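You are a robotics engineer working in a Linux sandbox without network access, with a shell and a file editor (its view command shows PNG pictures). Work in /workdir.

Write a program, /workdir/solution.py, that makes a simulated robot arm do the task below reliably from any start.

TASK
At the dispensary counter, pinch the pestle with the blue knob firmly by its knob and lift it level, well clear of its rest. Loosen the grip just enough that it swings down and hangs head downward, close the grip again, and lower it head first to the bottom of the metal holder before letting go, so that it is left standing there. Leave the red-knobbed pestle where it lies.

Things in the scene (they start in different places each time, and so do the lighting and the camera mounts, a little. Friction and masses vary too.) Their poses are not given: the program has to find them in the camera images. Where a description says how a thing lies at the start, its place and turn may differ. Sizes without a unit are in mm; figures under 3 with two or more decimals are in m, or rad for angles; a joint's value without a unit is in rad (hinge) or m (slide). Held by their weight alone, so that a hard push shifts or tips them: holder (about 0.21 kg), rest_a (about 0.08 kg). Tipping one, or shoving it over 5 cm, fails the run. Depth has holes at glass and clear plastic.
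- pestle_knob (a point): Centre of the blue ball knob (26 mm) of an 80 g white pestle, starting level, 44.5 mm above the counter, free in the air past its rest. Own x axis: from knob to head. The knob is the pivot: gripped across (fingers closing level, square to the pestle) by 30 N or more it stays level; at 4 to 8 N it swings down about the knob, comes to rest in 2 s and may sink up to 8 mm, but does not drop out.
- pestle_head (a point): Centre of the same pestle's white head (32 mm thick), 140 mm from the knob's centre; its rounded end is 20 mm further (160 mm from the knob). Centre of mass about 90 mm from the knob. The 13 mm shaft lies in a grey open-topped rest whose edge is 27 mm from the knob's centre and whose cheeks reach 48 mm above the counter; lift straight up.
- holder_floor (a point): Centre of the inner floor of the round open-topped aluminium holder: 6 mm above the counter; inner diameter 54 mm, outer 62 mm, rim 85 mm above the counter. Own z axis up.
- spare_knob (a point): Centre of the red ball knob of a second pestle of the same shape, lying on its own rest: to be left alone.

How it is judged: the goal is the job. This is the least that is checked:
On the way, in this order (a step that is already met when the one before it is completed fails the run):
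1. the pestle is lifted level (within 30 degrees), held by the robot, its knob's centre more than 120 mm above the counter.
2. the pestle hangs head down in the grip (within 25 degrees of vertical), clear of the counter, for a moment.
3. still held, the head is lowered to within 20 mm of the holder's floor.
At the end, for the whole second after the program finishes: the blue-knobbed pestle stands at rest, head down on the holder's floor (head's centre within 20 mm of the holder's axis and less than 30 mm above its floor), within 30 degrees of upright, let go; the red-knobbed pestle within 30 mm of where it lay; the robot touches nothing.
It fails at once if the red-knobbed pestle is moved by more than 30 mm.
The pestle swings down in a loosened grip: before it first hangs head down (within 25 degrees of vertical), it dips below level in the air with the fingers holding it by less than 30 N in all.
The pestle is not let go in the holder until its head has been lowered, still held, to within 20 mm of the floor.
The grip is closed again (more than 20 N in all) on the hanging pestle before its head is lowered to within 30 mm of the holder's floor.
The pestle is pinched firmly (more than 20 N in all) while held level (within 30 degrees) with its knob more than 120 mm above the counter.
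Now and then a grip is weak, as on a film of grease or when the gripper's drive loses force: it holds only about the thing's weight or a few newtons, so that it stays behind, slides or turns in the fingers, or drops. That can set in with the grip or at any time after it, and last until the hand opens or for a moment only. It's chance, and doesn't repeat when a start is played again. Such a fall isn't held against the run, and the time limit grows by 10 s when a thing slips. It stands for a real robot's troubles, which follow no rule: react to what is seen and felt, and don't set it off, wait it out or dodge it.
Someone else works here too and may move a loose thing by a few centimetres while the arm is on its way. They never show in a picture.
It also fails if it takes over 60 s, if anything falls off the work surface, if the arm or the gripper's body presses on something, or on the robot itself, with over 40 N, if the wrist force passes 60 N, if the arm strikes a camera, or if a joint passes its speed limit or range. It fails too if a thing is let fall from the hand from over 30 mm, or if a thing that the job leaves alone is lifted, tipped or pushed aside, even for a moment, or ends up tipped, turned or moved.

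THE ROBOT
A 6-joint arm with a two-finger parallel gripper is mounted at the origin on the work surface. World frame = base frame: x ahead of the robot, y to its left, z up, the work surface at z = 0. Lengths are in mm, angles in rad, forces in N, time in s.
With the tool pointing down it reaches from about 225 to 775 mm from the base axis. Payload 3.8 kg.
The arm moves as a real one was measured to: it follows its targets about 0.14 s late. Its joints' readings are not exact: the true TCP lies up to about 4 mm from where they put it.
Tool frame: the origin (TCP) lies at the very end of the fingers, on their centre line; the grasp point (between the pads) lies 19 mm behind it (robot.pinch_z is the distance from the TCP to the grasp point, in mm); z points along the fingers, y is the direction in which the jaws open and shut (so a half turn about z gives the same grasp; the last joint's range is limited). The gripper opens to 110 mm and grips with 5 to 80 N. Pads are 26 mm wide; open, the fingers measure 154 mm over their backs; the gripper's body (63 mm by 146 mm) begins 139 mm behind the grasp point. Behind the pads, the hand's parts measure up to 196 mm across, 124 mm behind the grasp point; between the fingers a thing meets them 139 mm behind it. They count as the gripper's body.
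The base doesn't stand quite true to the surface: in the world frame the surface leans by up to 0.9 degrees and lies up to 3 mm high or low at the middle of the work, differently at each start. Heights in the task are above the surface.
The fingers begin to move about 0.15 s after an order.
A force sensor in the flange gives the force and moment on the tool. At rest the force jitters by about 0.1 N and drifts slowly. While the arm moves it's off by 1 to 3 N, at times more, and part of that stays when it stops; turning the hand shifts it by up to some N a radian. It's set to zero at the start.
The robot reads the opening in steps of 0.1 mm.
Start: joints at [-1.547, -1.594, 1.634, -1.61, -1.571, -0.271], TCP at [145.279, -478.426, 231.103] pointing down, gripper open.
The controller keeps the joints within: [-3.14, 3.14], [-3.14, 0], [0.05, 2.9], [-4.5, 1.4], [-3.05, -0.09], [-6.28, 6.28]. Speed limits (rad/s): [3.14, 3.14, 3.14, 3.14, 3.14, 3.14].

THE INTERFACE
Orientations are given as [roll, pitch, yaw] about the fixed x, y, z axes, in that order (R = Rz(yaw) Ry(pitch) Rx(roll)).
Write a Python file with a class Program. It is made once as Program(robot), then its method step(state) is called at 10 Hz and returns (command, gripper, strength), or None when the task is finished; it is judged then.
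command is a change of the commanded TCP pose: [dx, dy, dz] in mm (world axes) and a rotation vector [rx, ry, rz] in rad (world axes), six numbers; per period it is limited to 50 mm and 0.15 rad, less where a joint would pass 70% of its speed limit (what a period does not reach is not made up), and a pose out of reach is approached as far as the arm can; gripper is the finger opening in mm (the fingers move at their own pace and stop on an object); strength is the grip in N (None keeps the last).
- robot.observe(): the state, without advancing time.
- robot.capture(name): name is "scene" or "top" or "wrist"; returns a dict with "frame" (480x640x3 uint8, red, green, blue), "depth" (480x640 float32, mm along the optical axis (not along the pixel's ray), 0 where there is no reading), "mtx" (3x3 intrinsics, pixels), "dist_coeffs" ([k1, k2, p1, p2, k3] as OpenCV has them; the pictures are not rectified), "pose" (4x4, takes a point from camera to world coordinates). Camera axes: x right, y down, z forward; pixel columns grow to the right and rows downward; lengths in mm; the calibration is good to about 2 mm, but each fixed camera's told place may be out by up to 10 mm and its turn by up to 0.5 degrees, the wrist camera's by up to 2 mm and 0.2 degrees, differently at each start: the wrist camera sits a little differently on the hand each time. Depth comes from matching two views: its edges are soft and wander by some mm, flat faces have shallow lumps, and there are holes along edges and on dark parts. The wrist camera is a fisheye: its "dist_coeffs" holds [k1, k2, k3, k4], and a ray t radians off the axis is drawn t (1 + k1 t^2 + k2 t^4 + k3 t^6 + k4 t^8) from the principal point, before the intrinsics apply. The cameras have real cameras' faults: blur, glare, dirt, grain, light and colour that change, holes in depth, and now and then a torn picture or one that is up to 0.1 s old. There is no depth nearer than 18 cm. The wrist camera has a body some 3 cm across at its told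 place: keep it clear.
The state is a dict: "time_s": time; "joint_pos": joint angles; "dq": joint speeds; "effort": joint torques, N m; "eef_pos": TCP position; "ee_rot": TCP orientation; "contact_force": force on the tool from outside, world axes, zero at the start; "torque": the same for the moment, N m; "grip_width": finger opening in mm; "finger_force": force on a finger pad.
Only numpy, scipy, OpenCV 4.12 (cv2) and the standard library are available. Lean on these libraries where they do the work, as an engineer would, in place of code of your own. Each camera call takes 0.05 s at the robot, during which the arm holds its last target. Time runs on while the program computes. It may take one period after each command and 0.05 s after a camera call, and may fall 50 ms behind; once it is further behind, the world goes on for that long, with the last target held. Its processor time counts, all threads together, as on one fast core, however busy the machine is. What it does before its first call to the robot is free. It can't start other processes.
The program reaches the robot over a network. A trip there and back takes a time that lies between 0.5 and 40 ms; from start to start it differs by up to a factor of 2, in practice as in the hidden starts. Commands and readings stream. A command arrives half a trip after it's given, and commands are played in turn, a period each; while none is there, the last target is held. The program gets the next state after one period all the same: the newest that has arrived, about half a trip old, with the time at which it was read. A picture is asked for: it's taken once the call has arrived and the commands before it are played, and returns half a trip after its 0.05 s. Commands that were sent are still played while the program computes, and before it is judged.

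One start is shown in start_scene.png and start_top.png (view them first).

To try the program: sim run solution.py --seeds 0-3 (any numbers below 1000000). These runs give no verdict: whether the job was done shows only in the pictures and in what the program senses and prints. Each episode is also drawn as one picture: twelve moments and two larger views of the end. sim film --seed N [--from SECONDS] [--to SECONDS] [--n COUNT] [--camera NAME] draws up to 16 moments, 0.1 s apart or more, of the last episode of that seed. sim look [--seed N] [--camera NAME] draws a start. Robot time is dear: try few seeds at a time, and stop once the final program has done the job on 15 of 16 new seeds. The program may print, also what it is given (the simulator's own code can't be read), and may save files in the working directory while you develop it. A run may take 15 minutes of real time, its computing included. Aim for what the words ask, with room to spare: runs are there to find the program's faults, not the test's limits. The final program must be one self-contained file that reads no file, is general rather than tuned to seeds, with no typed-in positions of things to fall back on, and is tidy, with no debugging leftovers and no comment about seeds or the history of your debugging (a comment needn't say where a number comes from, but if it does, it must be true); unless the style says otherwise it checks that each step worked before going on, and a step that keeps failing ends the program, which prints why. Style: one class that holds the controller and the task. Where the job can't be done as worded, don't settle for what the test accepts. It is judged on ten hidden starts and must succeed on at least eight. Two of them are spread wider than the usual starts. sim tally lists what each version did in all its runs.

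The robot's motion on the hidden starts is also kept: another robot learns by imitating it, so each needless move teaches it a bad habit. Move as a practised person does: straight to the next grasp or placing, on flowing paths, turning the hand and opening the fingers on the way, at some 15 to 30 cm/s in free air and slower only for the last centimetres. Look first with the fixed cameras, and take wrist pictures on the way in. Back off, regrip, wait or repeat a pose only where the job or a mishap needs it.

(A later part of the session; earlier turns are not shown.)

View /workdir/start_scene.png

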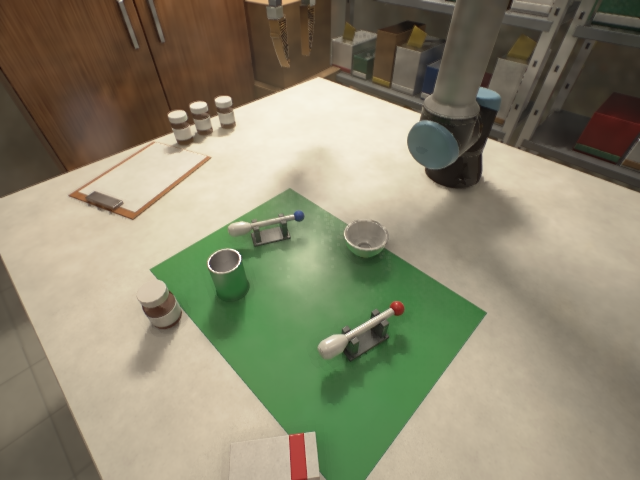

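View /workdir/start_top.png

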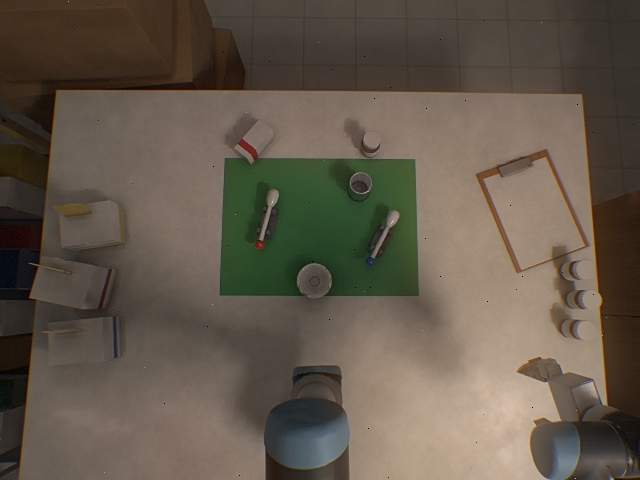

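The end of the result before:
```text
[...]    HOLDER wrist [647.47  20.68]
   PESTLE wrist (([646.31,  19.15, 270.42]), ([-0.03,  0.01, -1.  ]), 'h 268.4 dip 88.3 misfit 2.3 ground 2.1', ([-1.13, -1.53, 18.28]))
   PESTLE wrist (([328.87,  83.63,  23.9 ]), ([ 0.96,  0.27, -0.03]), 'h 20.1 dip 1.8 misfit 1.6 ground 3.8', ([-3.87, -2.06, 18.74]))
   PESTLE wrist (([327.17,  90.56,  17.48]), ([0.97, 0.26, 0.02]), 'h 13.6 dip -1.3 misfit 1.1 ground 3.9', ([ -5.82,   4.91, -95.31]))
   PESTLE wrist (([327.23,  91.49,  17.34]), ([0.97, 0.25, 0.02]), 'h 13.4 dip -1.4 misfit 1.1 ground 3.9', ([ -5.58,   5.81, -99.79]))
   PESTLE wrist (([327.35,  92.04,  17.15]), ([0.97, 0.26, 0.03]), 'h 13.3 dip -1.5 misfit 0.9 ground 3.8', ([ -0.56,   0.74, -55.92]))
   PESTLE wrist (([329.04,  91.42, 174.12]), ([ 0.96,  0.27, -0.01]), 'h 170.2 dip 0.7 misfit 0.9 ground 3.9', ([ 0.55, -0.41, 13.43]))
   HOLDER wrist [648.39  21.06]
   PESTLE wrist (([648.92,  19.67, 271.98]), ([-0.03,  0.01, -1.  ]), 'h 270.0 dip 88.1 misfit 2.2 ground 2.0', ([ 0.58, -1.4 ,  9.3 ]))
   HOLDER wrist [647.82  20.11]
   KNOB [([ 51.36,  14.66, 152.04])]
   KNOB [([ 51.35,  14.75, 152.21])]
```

View /workdir/pics/film_15_8.png

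```bash
cd /workdir; grep -v '^   ' data/r17336531.log | sed -n '1,36p;72,150p' | cut -c1-160
```

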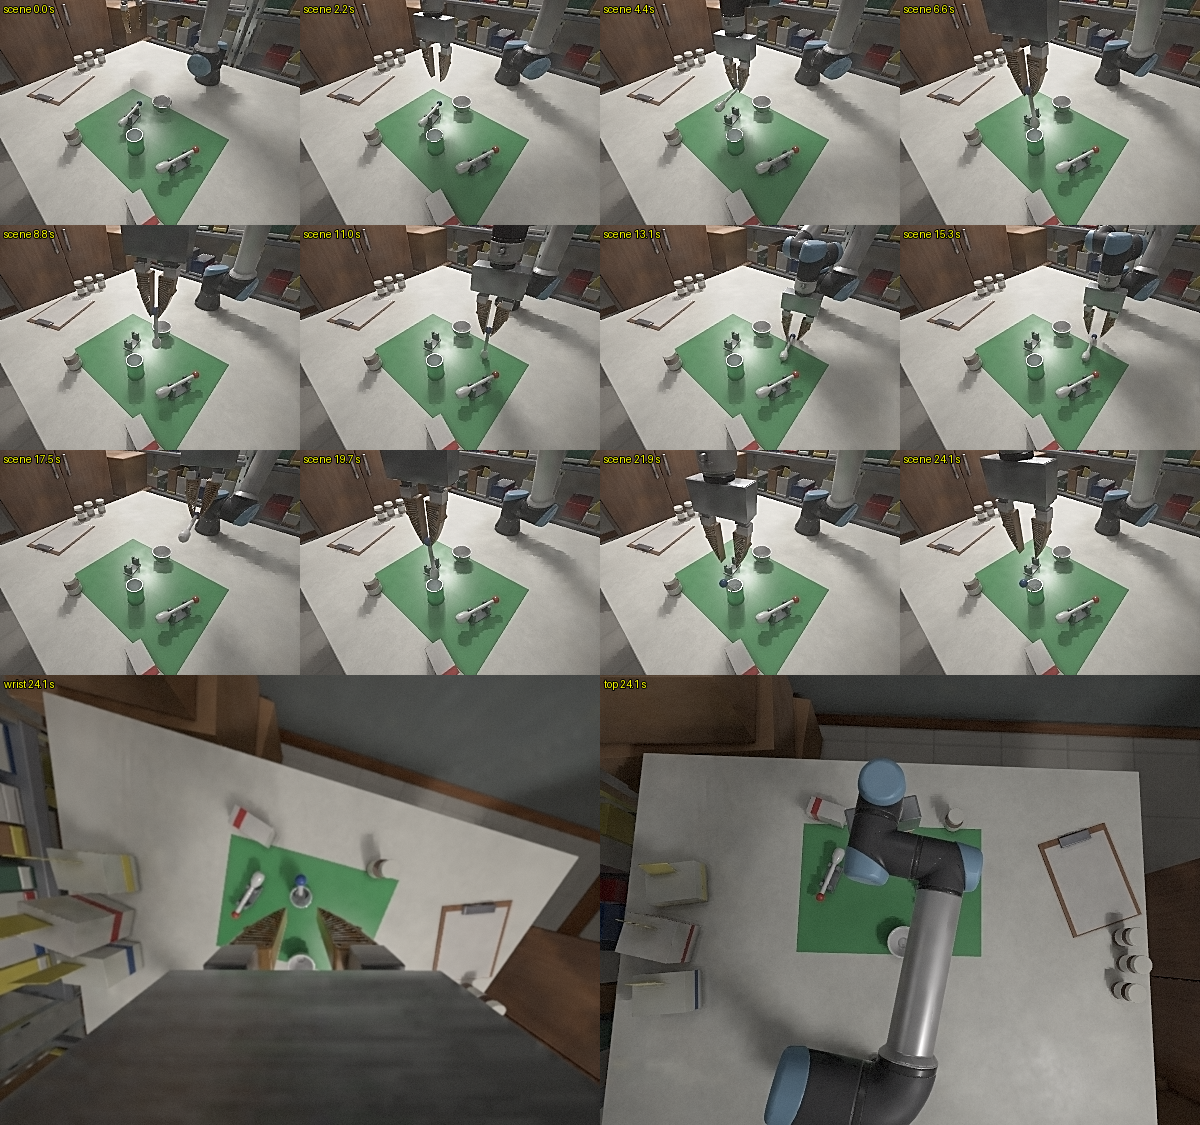

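```text
0.00 reach_knob/approach/follow   p[ 145.3 -478.4  231.1] cmd[ 4.1  4.4 -0. ] F[0. 0. 0.] T[-0.01  0.    0.  ] w110.4 f0.0  159ms
0.16 reach_knob/approach/follow   p[ 145.7 -478.   231.1] cmd[12.  12.7  0. ] F[-0.4 -0.4  0.1] T[-0.08  0.08 -0.01] w110.4 f0.0  0ms
0.26 reach_knob/approach/follow   p[ 148.6 -474.9  231. ] cmd[21.5 22.6  0.1] F[-1.3  0.3 -0.3] T[-0.1   0.1  -0.01] w103.7 f0.0  0ms
0.36 reach_knob/approach/follow   p[ 155.3 -467.9  231. ] cmd[31.2 33.1 -0. ] F[-0.5 -0.7 -0.5] T[-0.12  0.11 -0.01] w68.4 f0.0  1ms
0.46 reach_knob/approach/follow   p[ 166.1 -456.7  231. ] cmd[39.7 42.1 -0.1] F[-1.2 -0.3 -0. ] T[-0.11  0.12  0.01] w54.1 f0.0  0ms
0.56 reach_knob/approach/follow   p[ 181.  -441.3  231. ] cmd[44.1 47.1 -0.4] F[ 0.5 -0.8 -0.7] T[-0.09  0.09  0.02] w52.3 f0.0  0ms
0.66 reach_knob/approach/follow   p[ 198.8 -422.7  231. ] cmd[45.5 48.8 -0.6] F[ 1.2 -0.9  0.6] T[-0.04  0.03  0.02] w52.1 f0.0  0ms
0.76 reach_knob/approach/follow   p[ 217.8 -402.8  230.8] cmd[45.8 49.2 -0.9] F[ 1.1 -0.9 -0.8] T[0.01 0.01 0.02] w51.9 f0.0  0ms
0.86 reach_knob/approach/follow   p[ 237.  -382.6  230.5] cmd[45.8 49.4 -1.2] F[ 2.7 -0.9 -1.2] T[0.01 0.   0.03] w51.9 f0.0  0ms
0.96 reach_knob/approach/follow   p[ 256.2 -362.3  230.2] cmd[45.9 49.4 -1.6] F[ 2.5  0.2 -0.1] T[ 0.01 -0.    0.03] w51.9 f0.0  0ms
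1.06 reach_knob/approach/follow   p[ 275.5 -342.1  229.6] cmd[45.8 49.5 -2.1] F[ 3.2 -1.5  0. ] T[-0.01  0.    0.04] w51.9 f0.0  0ms
1.16 reach_knob/approach/follow   p[ 294.7 -321.8  228.9] cmd[45.8 49.5 -2.8] F[ 3.9 -0.1 -0.8] T[-0.    0.    0.03] w51.9 f0.0  0ms
1.26 reach_knob/approach/follow   p[ 313.9 -301.5  227.9] cmd[45.9 49.5 -3.5] F[ 3.6 -0.2 -1. ] T[ 0.01 -0.01  0.04] w51.9 f0.0  0ms
1.36 reach_knob/approach/follow   p[ 333.1 -281.2  226.7] cmd[45.8 49.4 -4.6] F[ 5.6 -0.8  0.1] T[-0.    0.    0.06] w51.9 f0.0  0ms
1.46 reach_knob/approach/follow   p[ 352.3 -261.   225.1] cmd[45.8 49.4 -6.1] F[ 3.5 -1.6 -0.2] T[ 0.   -0.01  0.05] w51.9 f0.0  0ms
1.56 reach_knob/approach/follow   p[ 371.5 -240.7  222.9] cmd[45.6 49.2 -8.4] F[ 5.2 -0.4  0.8] T[-0.01 -0.01  0.07] w51.9 f0.0  0ms
1.66 reach_knob/approach/follow   p[ 390.6 -220.6  220.1] cmd[ 45.   49.1 -11.8] F[ 4.3 -0.9 -0. ] T[ 0.01 -0.    0.06] w51.9 f0.0  47ms
1.82 reach_knob/approach/follow   p[ 415.1 -194.1  214.8] cmd[ 37.8  42.3 -16.2] F[ 4.  -1.   0.6] T[-0.15  0.14  0.07] w51.9 f0.0  0ms
1.93 reach_knob/approach/follow   p[ 429.6 -178.7  210.1] cmd[ 37.9  44.2 -27.8] F[ 5.9 -0.2 -0.2] T[-0.08  0.04  0.06] w51.9 f0.0  0ms
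2.02 reach_knob/approach/follow   p[ 446.2 -160.5  201.6] cmd[ 29.3  36.3 -43.8] F[6.6 0.2 0.5] T[ 0.03 -0.05  0.08] w51.9 f0.0  0ms
2.12 reach_knob/approach/follow   p[ 461.2 -143.2  187.5] cmd[ 16.1  22.5 -55.8] F[7.9 1.3 1.2] T[ 0.14 -0.15  0.08] w51.9 f0.0  0ms
2.23 reach_knob/approach/follow   p[ 471.4 -130.5  166.6] cmd[  6.    9.6 -58.3] F[8.8 2.  0.9] T[ 0.18 -0.19  0.08] w51.9 f0.0  56ms
2.38 reach_knob/approach/follow   p[ 476.7 -122.1  135.2] cmd[  0.7   0.6 -47.1] F[8.4 1.9 0.5] T[ 0.07 -0.07  0.06] w51.9 f0.0  0ms
2.48 reach_knob/approach/follow   p[ 477.6 -121.5  116.7] cmd[ -0.2  -0.1 -46.1] F[8.6 1.3 0.5] T[ 0.02 -0.04  0.09] w51.9 f0.0  0ms
2.58 reach_knob/follow            p[ 477.7 -121.6   96.6] cmd[  1.2   0.4 -37.8] F[ 8.4  1.3 -0.7] T[-0.02 -0.03  0.09] w51.9 f0.0  57ms
2.74 reach_knob/follow            p[ 477.5 -121.4   73.5] cmd[  2.3   0.5 -26.7] F[ 6.9  1.3 -0.5] T[-0.01  0.    0.07] w51.9 f0.0  0ms
2.84 reach_knob/follow            p[ 478.6 -121.4   63.2] cmd[  1.2   0.4 -25.4] F[8.6 0.7 0.2] T[-0.01 -0.03  0.07] w51.9 f0.0  0ms
2.94 reach_knob/follow            p[ 479.4 -121.1   51.9] cmd[  0.4   0.2 -20.2] F[ 8.7  1.1 -0.1] T[-0.   -0.04  0.07] w51.9 f0.0  0ms
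3.04 reach_knob/follow            p[ 479.7 -121.    42. ] cmd[  0.1   0.  -13.5] F[7.7 1.3 0.3] T[-0.   -0.04  0.08] w51.9 f0.0  1ms
3.14 reach_knob/follow            p[ 479.7 -120.9   34.8] cmd[ 0.1 -0.  -6.3] F[8.1 2.1 0.2] T[-0.01 -0.03  0.08] w51.9 f0.0  0ms
3.24 pinch/pause                  p[ 479.7 -120.9   30.6] cmd[ 0.1 -0.  -2.1] F[ 8.8  1.7 -0.4] T[ 0.   -0.03  0.08] w51.9 f0.0  0ms
3.34 pinch/pause                  p[ 479.7 -120.9   29. ] cmd[ 0.1 -0.  -0.5] F[8.7 1.5 0.1] T[-0.   -0.02  0.09] w51.9 f0.0  0ms
3.44 pinch/pause                  p[ 479.8 -120.9   28.6] cmd[ 0.  -0.  -0.1] F[8.5 1.6 0.4] T[-0.   -0.02  0.08] w51.9 f0.0  0ms
3.54 pinch/await_grip/pause       p[ 479.8 -120.9   28.5] cmd[ 0. -0. -0.] F[8.3 1.6 0.1] T[ 0.   -0.04  0.08] w45.2 f0.0  0ms
3.64 lift_level/follow            p[ 479.8 -120.9   28.5] cmd[ 0. -0.  6.] F[8.1 1.8 0.2] T[ 0.   -0.03  0.08] w20.8 f50.1  0ms
3.74 lift_level/follow            p[ 479.7 -120.9   29. ] cmd[ 0.1 -0.1 13.5] F[ 8.7  1.5 -0.7] T[-0.02 -0.05  0.08] w20.8 f50.1  0ms
7.47 lower_into_holder/close_again/await_grip/pause p[647.4  20.7 252.1] cmd[ 0.  -0.   0.1] F[ 8.4  1.6 -1.2] T[ 0.   -0.01  0.07] w22.0 f4.0  0ms
7.57 lower_into_holder/close_again/await_grip/pause p[647.4  20.7 252.1] cmd[ 0.  -0.   0.1] F[ 8.3  1.5 -1.1] T[-0.   -0.03  0.06] w22.0 f4.0  0ms
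7.67 recover/pause                p[647.4  20.7 252.1] cmd[ 0.  -0.   0.1] F[ 8.4  1.  -1.3] T[ 0.01 -0.02  0.08] w22.0 f4.0  0ms
7.77 recover/pause                p[647.4  20.7 252.1] cmd[ 0.  -0.   0.1] F[ 8.3  1.3 -0.8] T[-0.   -0.03  0.07] w22.0 f4.0  0ms
7.87 recover/lay_down/carry/follow p[647.4  20.7 252.1] cmd[0.  0.  0.1] F[ 8.2  1.2 -0.9] T[ 0.01 -0.02  0.08] w22.0 f4.0  201ms
8.14 recover/lay_down/carry/follow p[647.4  20.7 252.1] cmd[-5.2  3.   0.1] F[ 8.2  1.6 -1.3] T[-0.01 -0.02  0.06] w22.0 f4.0  0ms
8.24 recover/lay_down/carry/follow p[647.   20.9 252.2] cmd[-15.2   8.7   0.1] F[ 9.3  1.2 -1. ] T[-0.06 -0.13  0.09] w22.0 f4.0  0ms
8.34 recover/lay_down/carry/follow p[643.3  23.  252.1] cmd[-27.1  15.5   0.1] F[10.1  0.8 -1. ] T[-0.09 -0.18  0.08] w22.0 f4.0  0ms
8.44 recover/lay_down/carry/follow p[634.9  27.8 252.1] cmd[-34.3  19.7   0.1] F[ 9.5  1.2 -0.9] T[-0.09 -0.18  0.09] w22.0 f4.0  0ms
8.54 recover/lay_down/carry/follow p[621.9  35.3 252.3] cmd[-36.9  21.1  -0. ] F[ 9.1  1.9 -0.7] T[-0.03 -0.09  0.07] w22.0 f4.0  0ms
8.64 recover/lay_down/carry/follow p[606.9  44.  252.4] cmd[-37.6  21.3  -0.2] F[ 8.4  1.6 -0.4] T[-0.   -0.03  0.09] w22.0 f4.0  0ms
8.74 recover/lay_down/carry/follow p[591.4  52.9 252.4] cmd[-37.8  21.4  -0.4] F[ 7.8  2.5 -0.9] T[ 0.   -0.01  0.08] w22.0 f4.0  0ms
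8.84 recover/lay_down/carry/follow p[575.8  61.8 252.4] cmd[-37.8  21.4  -0.6] F[ 9.   1.6 -2.2] T[-0.   -0.02  0.08] w22.0 f4.0  0ms
8.94 recover/lay_down/carry/follow p[560.2  70.7 252.3] cmd[-37.8  21.4  -0.8] F[ 9.4  1.4 -1.1] T[-0.   -0.02  0.08] w22.0 f4.0  0ms
9.04 recover/lay_down/carry/follow p[544.6  79.7 252.1] cmd[-37.8  21.4  -1.3] F[ 9.7  1.6 -0.9] T[-0.01 -0.03  0.08] w22.0 f4.0  0ms
9.14 recover/lay_down/carry/follow p[528.9  88.6 251.8] cmd[-37.7  21.4  -2.4] F[ 9.   0.7 -0.4] T[-0.01 -0.03  0.09] w22.0 f4.0  0ms
9.24 recover/lay_down/carry/follow p[513.3  97.5 251.2] cmd[-37.1  21.   -6.4] F[ 8.1  2.  -0.6] T[ 0.   -0.02  0.08] w22.0 f4.0  1ms
9.34 recover/lay_down/carry/follow p[497.8 106.4 249.8] cmd[-25.4  14.3 -21.6] F[ 8.9  1.7 -0.4] T[ 0.01 -0.02  0.07] w22.0 f4.0  0ms
9.44 recover/lay_down/carry/follow p[483.8 114.5 245.5] cmd[-11.4   6.2 -35.3] F[ 7.4  2.2 -0.4] T[0.14 0.22 0.08] w22.0 f4.0  0ms
9.54 recover/lay_down/carry/follow p[476.2 118.9 233.7] cmd[ -3.8   1.8 -40.3] F[7.3 2.4 0.3] T[0.09 0.14 0.08] w22.0 f4.0  0ms
9.64 recover/lay_down/carry/follow p[473.6 120.3 217.4] cmd[ -1.2   0.4 -37.9] F[ 7.4  1.5 -0.2] T[0.03 0.02 0.09] w22.0 f4.0  0ms
9.74 recover/lay_down/carry/follow p[472.9 120.6 200.6] cmd[ -0.4   0.1 -32. ] F[ 8.3  2.4 -0.4] T[ 0.   -0.02  0.08] w22.0 f4.0  0ms
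9.84 recover/lay_down/carry/follow p[472.6 120.7 185.8] cmd[ -0.2   0.  -25.1] F[ 9.   2.  -0.7] T[-0.01 -0.02  0.08] w22.0 f4.0  1ms
9.94 recover/lay_down/carry/follow p[472.5 120.7 173.8] cmd[ -0.    0.  -17.9] F[ 9.1  1.8 -0.6] T[ 0.   -0.03  0.08] w22.0 f4.0  0ms
10.04 recover/lay_down/carry/follow p[472.4 120.7 164.7] cmd[  0.    0.  -10.4] F[ 8.4  1.7 -1.7] T[ 0.01 -0.03  0.07] w22.0 f4.0  0ms
10.14 recover/lay_down/touch_down/carry/follow p[472.3 120.7 158.6] cmd[ 0.1  0.  -5.5] F[ 8.7  1.6 -0.5] T[-0.01 -0.02  0.08] w22.0 f4.0  1ms
10.24 recover/lay_down/touch_down/carry/follow p[472.4 120.7 155.5] cmd[ 0.1  0.  -3.6] F[ 8.7  1.8 -0.8] T[ 0.   -0.02  0.09] w22.0 f4.0  0ms
10.34 recover/lay_down/touch_down/carry/follow p[472.4 120.7 153.8] cmd[ 0.   0.  -3.1] F[ 8.6  1.3 -0.6] T[ 0.   -0.04  0.08] w22.0 f4.0  0ms
10.44 recover/lay_down/touch_down/carry/follow p[472.4 120.7 152.4] cmd[ 0.  0. -3.] F[ 8.2  1.6 -0.1] T[-0.01 -0.04  0.09] w22.0 f4.0  0ms
10.54 recover/lay_down/touch_down/carry/follow p[472.4 120.7 151.2] cmd[ 0.   0.  -2.9] F[ 8.3  2.  -0.2] T[-0.01 -0.04  0.08] w22.0 f4.0  1ms
10.64 recover/lay_down/touch_down/carry/follow p[472.4 120.7 150. ] cmd[ 0.   0.  -2.9] F[8.7 1.5 0.3] T[-0.01 -0.03  0.09] w22.0 f4.0  1ms
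10.74 recover/lay_down/touch_down/carry/follow p[472.4 120.7 148.8] cmd[ 0.   0.  -2.9] F[ 8.8  1.  -0.5] T[ 0.   -0.04  0.08] w22.0 f4.0  1ms
10.84 recover/lay_down/touch_down/carry/follow p[472.4 120.7 147.6] cmd[ 0.   0.  -2.9] F[ 8.4  1.4 -0.1] T[-0.01 -0.02  0.08] w22.0 f4.0  0ms
10.94 recover/lay_down/touch_down/carry/follow p[472.4 120.7 146.4] cmd[ 0.   0.  -2.9] F[ 8.1  1.4 -0.3] T[-0.   -0.02  0.08] w22.0 f4.0  0ms
11.04 recover/lay_down/touch_down/carry/follow p[472.4 120.7 145.2] cmd[ 0.   0.  -2.9] F[ 8.1  2.  -0.1] T[-0.   -0.05  0.09] w22.0 f4.0  0ms
11.14 recover/lay_down/touch_down/ease_off p[472.5 120.7 144.1] cmd[-0.1  0.   0. ] F[8.7 2.  3.9] T[ 0.06 -0.13  0.09] w22.0 f4.0  0ms
11.24 recover/lay_down/carry/follow p[473.1 120.7 143.8] cmd[-6.4 -1.5  0.1] F[8.9 2.3 8.8] T[ 0.13 -0.26  0.08] w22.0 f4.0  0ms
11.34 recover/lay_down/carry/follow p[472.2 120.5 144. ] cmd[-17.2  -4.2  -1.1] F[9.6 1.7 2.8] T[ 0.04 -0.24  0.08] w23.2 f4.0  0ms
11.44 recover/lay_down/carry/follow p[468.1 119.4 144.1] cmd[-30.2  -7.4  -4.5] F[9.5 2.3 4.1] T[ 0.07 -0.29  0.1 ] w23.2 f4.0  1ms
11.54 recover/lay_down/carry/follow p[458.9 117.1 143.7] cmd[-37.6  -9.2  -9.6] F[10.6  1.7  8.7] T[ 0.06 -0.22  0.08] w23.2 f4.0  0ms
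11.64 recover/lay_down/carry/follow p[444.7 113.4 141.3] cmd[-39.2  -9.5 -14.9] F[8.3 1.2 8.9] T[-0.03  0.17  0.09] w23.2 f4.0  0ms
11.74 recover/lay_down/carry/follow p[428.6 109.4 136.7] cmd[-37.8  -9.1 -19.9] F[7.2 1.2 9.9] T[-0.11  0.46  0.09] w23.2 f4.0  0ms
11.84 recover/lay_down/carry/follow p[412.6 105.4 129.9] cmd[-35.4  -8.5 -24.5] F[8.5 2.  2.1] T[-0.01  0.03  0.09] w23.2 f4.0  1ms
11.94 recover/lay_down/carry/follow p[397.3 101.6 120.7] cmd[-32.   -7.8 -28.3] F[8.8 2.1 0.2] T[-0.02  0.06  0.1 ] w23.2 f4.0  0ms
12.04 recover/lay_down/carry/follow p[383.3  98.2 110. ] cmd[-28.4  -6.9 -32.1] F[8.6 1.5 0.1] T[-0.01  0.05  0.07] w23.2 f4.0  0ms
12.14 recover/lay_down/carry/follow p[370.8  95.   97.6] cmd[-24.4  -5.9 -35.4] F[7.3 1.9 0.7] T[-0.02  0.04  0.07] w23.2 f4.0  0ms
12.24 recover/lay_down/carry/follow p[359.9  92.3  83.6] cmd[-19.8  -4.8 -37.6] F[7.8 0.9 0.9] T[-0.02  0.05  0.08] w23.2 f4.0  0ms
12.34 recover/lay_down/carry/follow p[350.7  90.   68.5] cmd[-14.5  -3.4 -36.4] F[7.7 2.  2. ] T[-0.02  0.04  0.08] w23.2 f4.0  0ms
12.44 recover/lay_down/carry/follow p[343.6  88.2  52.8] cmd[ -9.3  -2.2 -32. ] F[8.3 1.3 0.4] T[-0.02  0.07  0.09] w23.2 f4.0  0ms
12.54 recover/lay_down/carry/follow p[338.6  87.1  38.3] cmd[ -5.3  -1.2 -25.9] F[ 8.3  2.2 -0.3] T[-0.02  0.05  0.1 ] w23.2 f4.0  0ms
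12.64 recover/lay_down/carry/follow p[335.6  86.3  26.1] cmd[ -2.7  -0.6 -19.2] F[7.7 1.6 0. ] T[-0.01  0.03  0.08] w23.2 f4.0  0ms
12.74 recover/lay_down/carry/follow p[334.   86.   16.6] cmd[ -1.2  -0.3 -11.9] F[ 8.6  1.6 -0.7] T[-0.01  0.02  0.08] w23.2 f4.0  0ms
12.84 recover/lay_down/release/pause p[333.2  85.8  10. ] cmd[-0.4 -0.1 -5.3] F[ 8.1  1.4 -0.1] T[-0.02  0.    0.06] w23.2 f4.0  1ms
12.94 recover/lay_down/release/pause p[332.9  85.7   6.4] cmd[-0.1 -0.  -1.7] F[ 8.6  2.2 -0.2] T[-0.01 -0.02  0.08] w23.2 f6.0  0ms
13.04 recover/follow               p[332.7  85.7   5.2] cmd[ 0.  -0.   5.5] F[ 8.7  1.7 -0.3] T[ 0.   -0.03  0.09] w30.1 f0.0  56ms
13.20 recover/follow               p[332.6  85.7   5.3] cmd[ 0.1 -0.  17.4] F[ 8.4  2.2 -1.4] T[-0.01 -0.02  0.09] w51.1 f0.0  1ms
13.30 recover/follow               p[332.6  85.7   9.5] cmd[ 0.2 -0.  31.2] F[ 8.9  2.3 -0.8] T[ 0.   -0.01  0.08] w51.9 f0.0  0ms
13.40 recover/follow               p[332.7  85.7  19.1] cmd[ 0.1  0.  41.5] F[ 7.8  1.8 -1.9] T[0.01 0.   0.08] w51.9 f0.0  0ms
13.50 recover/follow               p[332.9  85.6  34.3] cmd[-0.2  0.  43.3] F[ 8.7  1.2 -1.3] T[ 0.01 -0.02  0.08] w51.9 f0.0  0ms
13.60 recover/follow               p[333.2  85.6  52.5] cmd[-0.5  0.1 39.1] F[ 8.5  1.3 -0.4] T[-0.   -0.01  0.08] w51.9 f0.0  0ms
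13.70 recover/follow               p[333.3  85.6  70.1] cmd[-0.6  0.1 32.5] F[ 8.3  1.8 -0.3] T[ 0.01 -0.02  0.08] w51.9 f0.0  0ms
13.80 recover/follow               p[333.2  85.6  85.2] cmd[-0.5  0.1 25.4] F[ 9.2  2.5 -0.1] T[ 0.01 -0.01  0.09] w51.9 f0.0  0ms
13.90 recover/follow               p[333.1  85.6  97.4] cmd[-0.4  0.1 18.2] F[ 8.8  2.5 -0.2] T[ 0.01 -0.01  0.09] w51.9 f0.0  0ms
14.00 recover/follow               p[333.   85.6 106.6] cmd[-0.3  0.  10.6] F[ 8.6  1.9 -0.2] T[ 0.01 -0.    0.09] w51.9 f0.0  0ms
14.10 survey/pause                 p[333.   85.7 112.8] cmd[-0.2  0.   4.4] F[ 8.   2.  -0.1] T[ 0.   -0.02  0.08] w51.9 f0.0  56ms
14.27 survey/pause                 p[332.9  85.7 116.7] cmd[-0.1  0.   0.4] F[ 8.5  1.9 -0.5] T[ 0.   -0.    0.08] w51.9 f0.0  0ms
14.37 reach_knob/approach/follow   p[332.8  85.7 117.1] cmd[-3.7  3.9 -1.9] F[ 8.5  1.6 -0.6] T[ 0.   -0.01  0.08] w51.9 f0.0  60ms
14.53 reach_knob/approach/follow   p[332.5  86.  117.1] cmd[ -4.9   5.  -13.6] F[ 9.2  1.2 -0.1] T[-0.07 -0.08  0.08] w51.9 f0.0  0ms
14.63 reach_knob/approach/follow   p[330.5  88.2 115. ] cmd[ -3.3   3.2 -29.5] F[8.6 1.6 0.9] T[ 0.02 -0.01  0.08] w51.9 f0.0  0ms
14.73 reach_knob/approach/follow   p[329.   90.1 106.6] cmd[ -1.7   1.4 -41.7] F[8.4 1.7 1.5] T[0.03 0.01 0.07] w51.9 f0.0  0ms
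14.83 reach_knob/approach/follow   p[328.2  91.   91.7] cmd[ -1.    0.5 -44.3] F[8.3 2.4 0. ] T[ 0.02 -0.    0.09] w51.9 f0.0  0ms
14.93 reach_knob/follow            p[327.9  91.3  73.1] cmd[ -0.6   0.6 -37.7] F[ 7.9  1.9 -0.3] T[ 0.   -0.01  0.08] w51.9 f0.0  63ms
15.09 reach_knob/follow            p[327.3  91.5  50.3] cmd[  0.1   0.5 -26.8] F[8.9 2.1 0.7] T[-0.01 -0.03  0.08] w51.9 f0.0  0ms
15.19 reach_knob/follow            p[327.6  91.7  39.8] cmd[ -0.2   0.3 -25.1] F[ 7.9  2.1 -0.3] T[ 0.   -0.03  0.09] w51.9 f0.0  0ms
15.29 reach_knob/follow            p[327.5  91.9  28.6] cmd[ -0.2   0.1 -19.6] F[ 8.4  2.2 -0. ] T[ 0.01 -0.02  0.09] w51.9 f0.0  0ms
15.39 reach_knob/follow            p[327.4  92.   19. ] cmd[ -0.1   0.  -12.7] F[ 8.   2.  -0.8] T[ 0.   -0.02  0.09] w51.9 f0.0  0ms
15.49 pinch/pause                  p[327.3  92.   12.1] cmd[ 0.   0.  -5.8] F[8.5 1.9 0. ] T[ 0.01 -0.03  0.09] w51.9 f0.0  0ms
15.59 pinch/pause                  p[327.3  92.    8.2] cmd[ 0.   0.  -1.9] F[ 8.   2.1 -0.4] T[-0.   -0.03  0.08] w51.9 f0.0  0ms
15.69 pinch/pause                  p[327.3  92.    6.9] cmd[ 0.   0.  -0.6] F[ 8.5  1.3 -0.5] T[ 0.   -0.04  0.08] w51.9 f0.0  0ms
```

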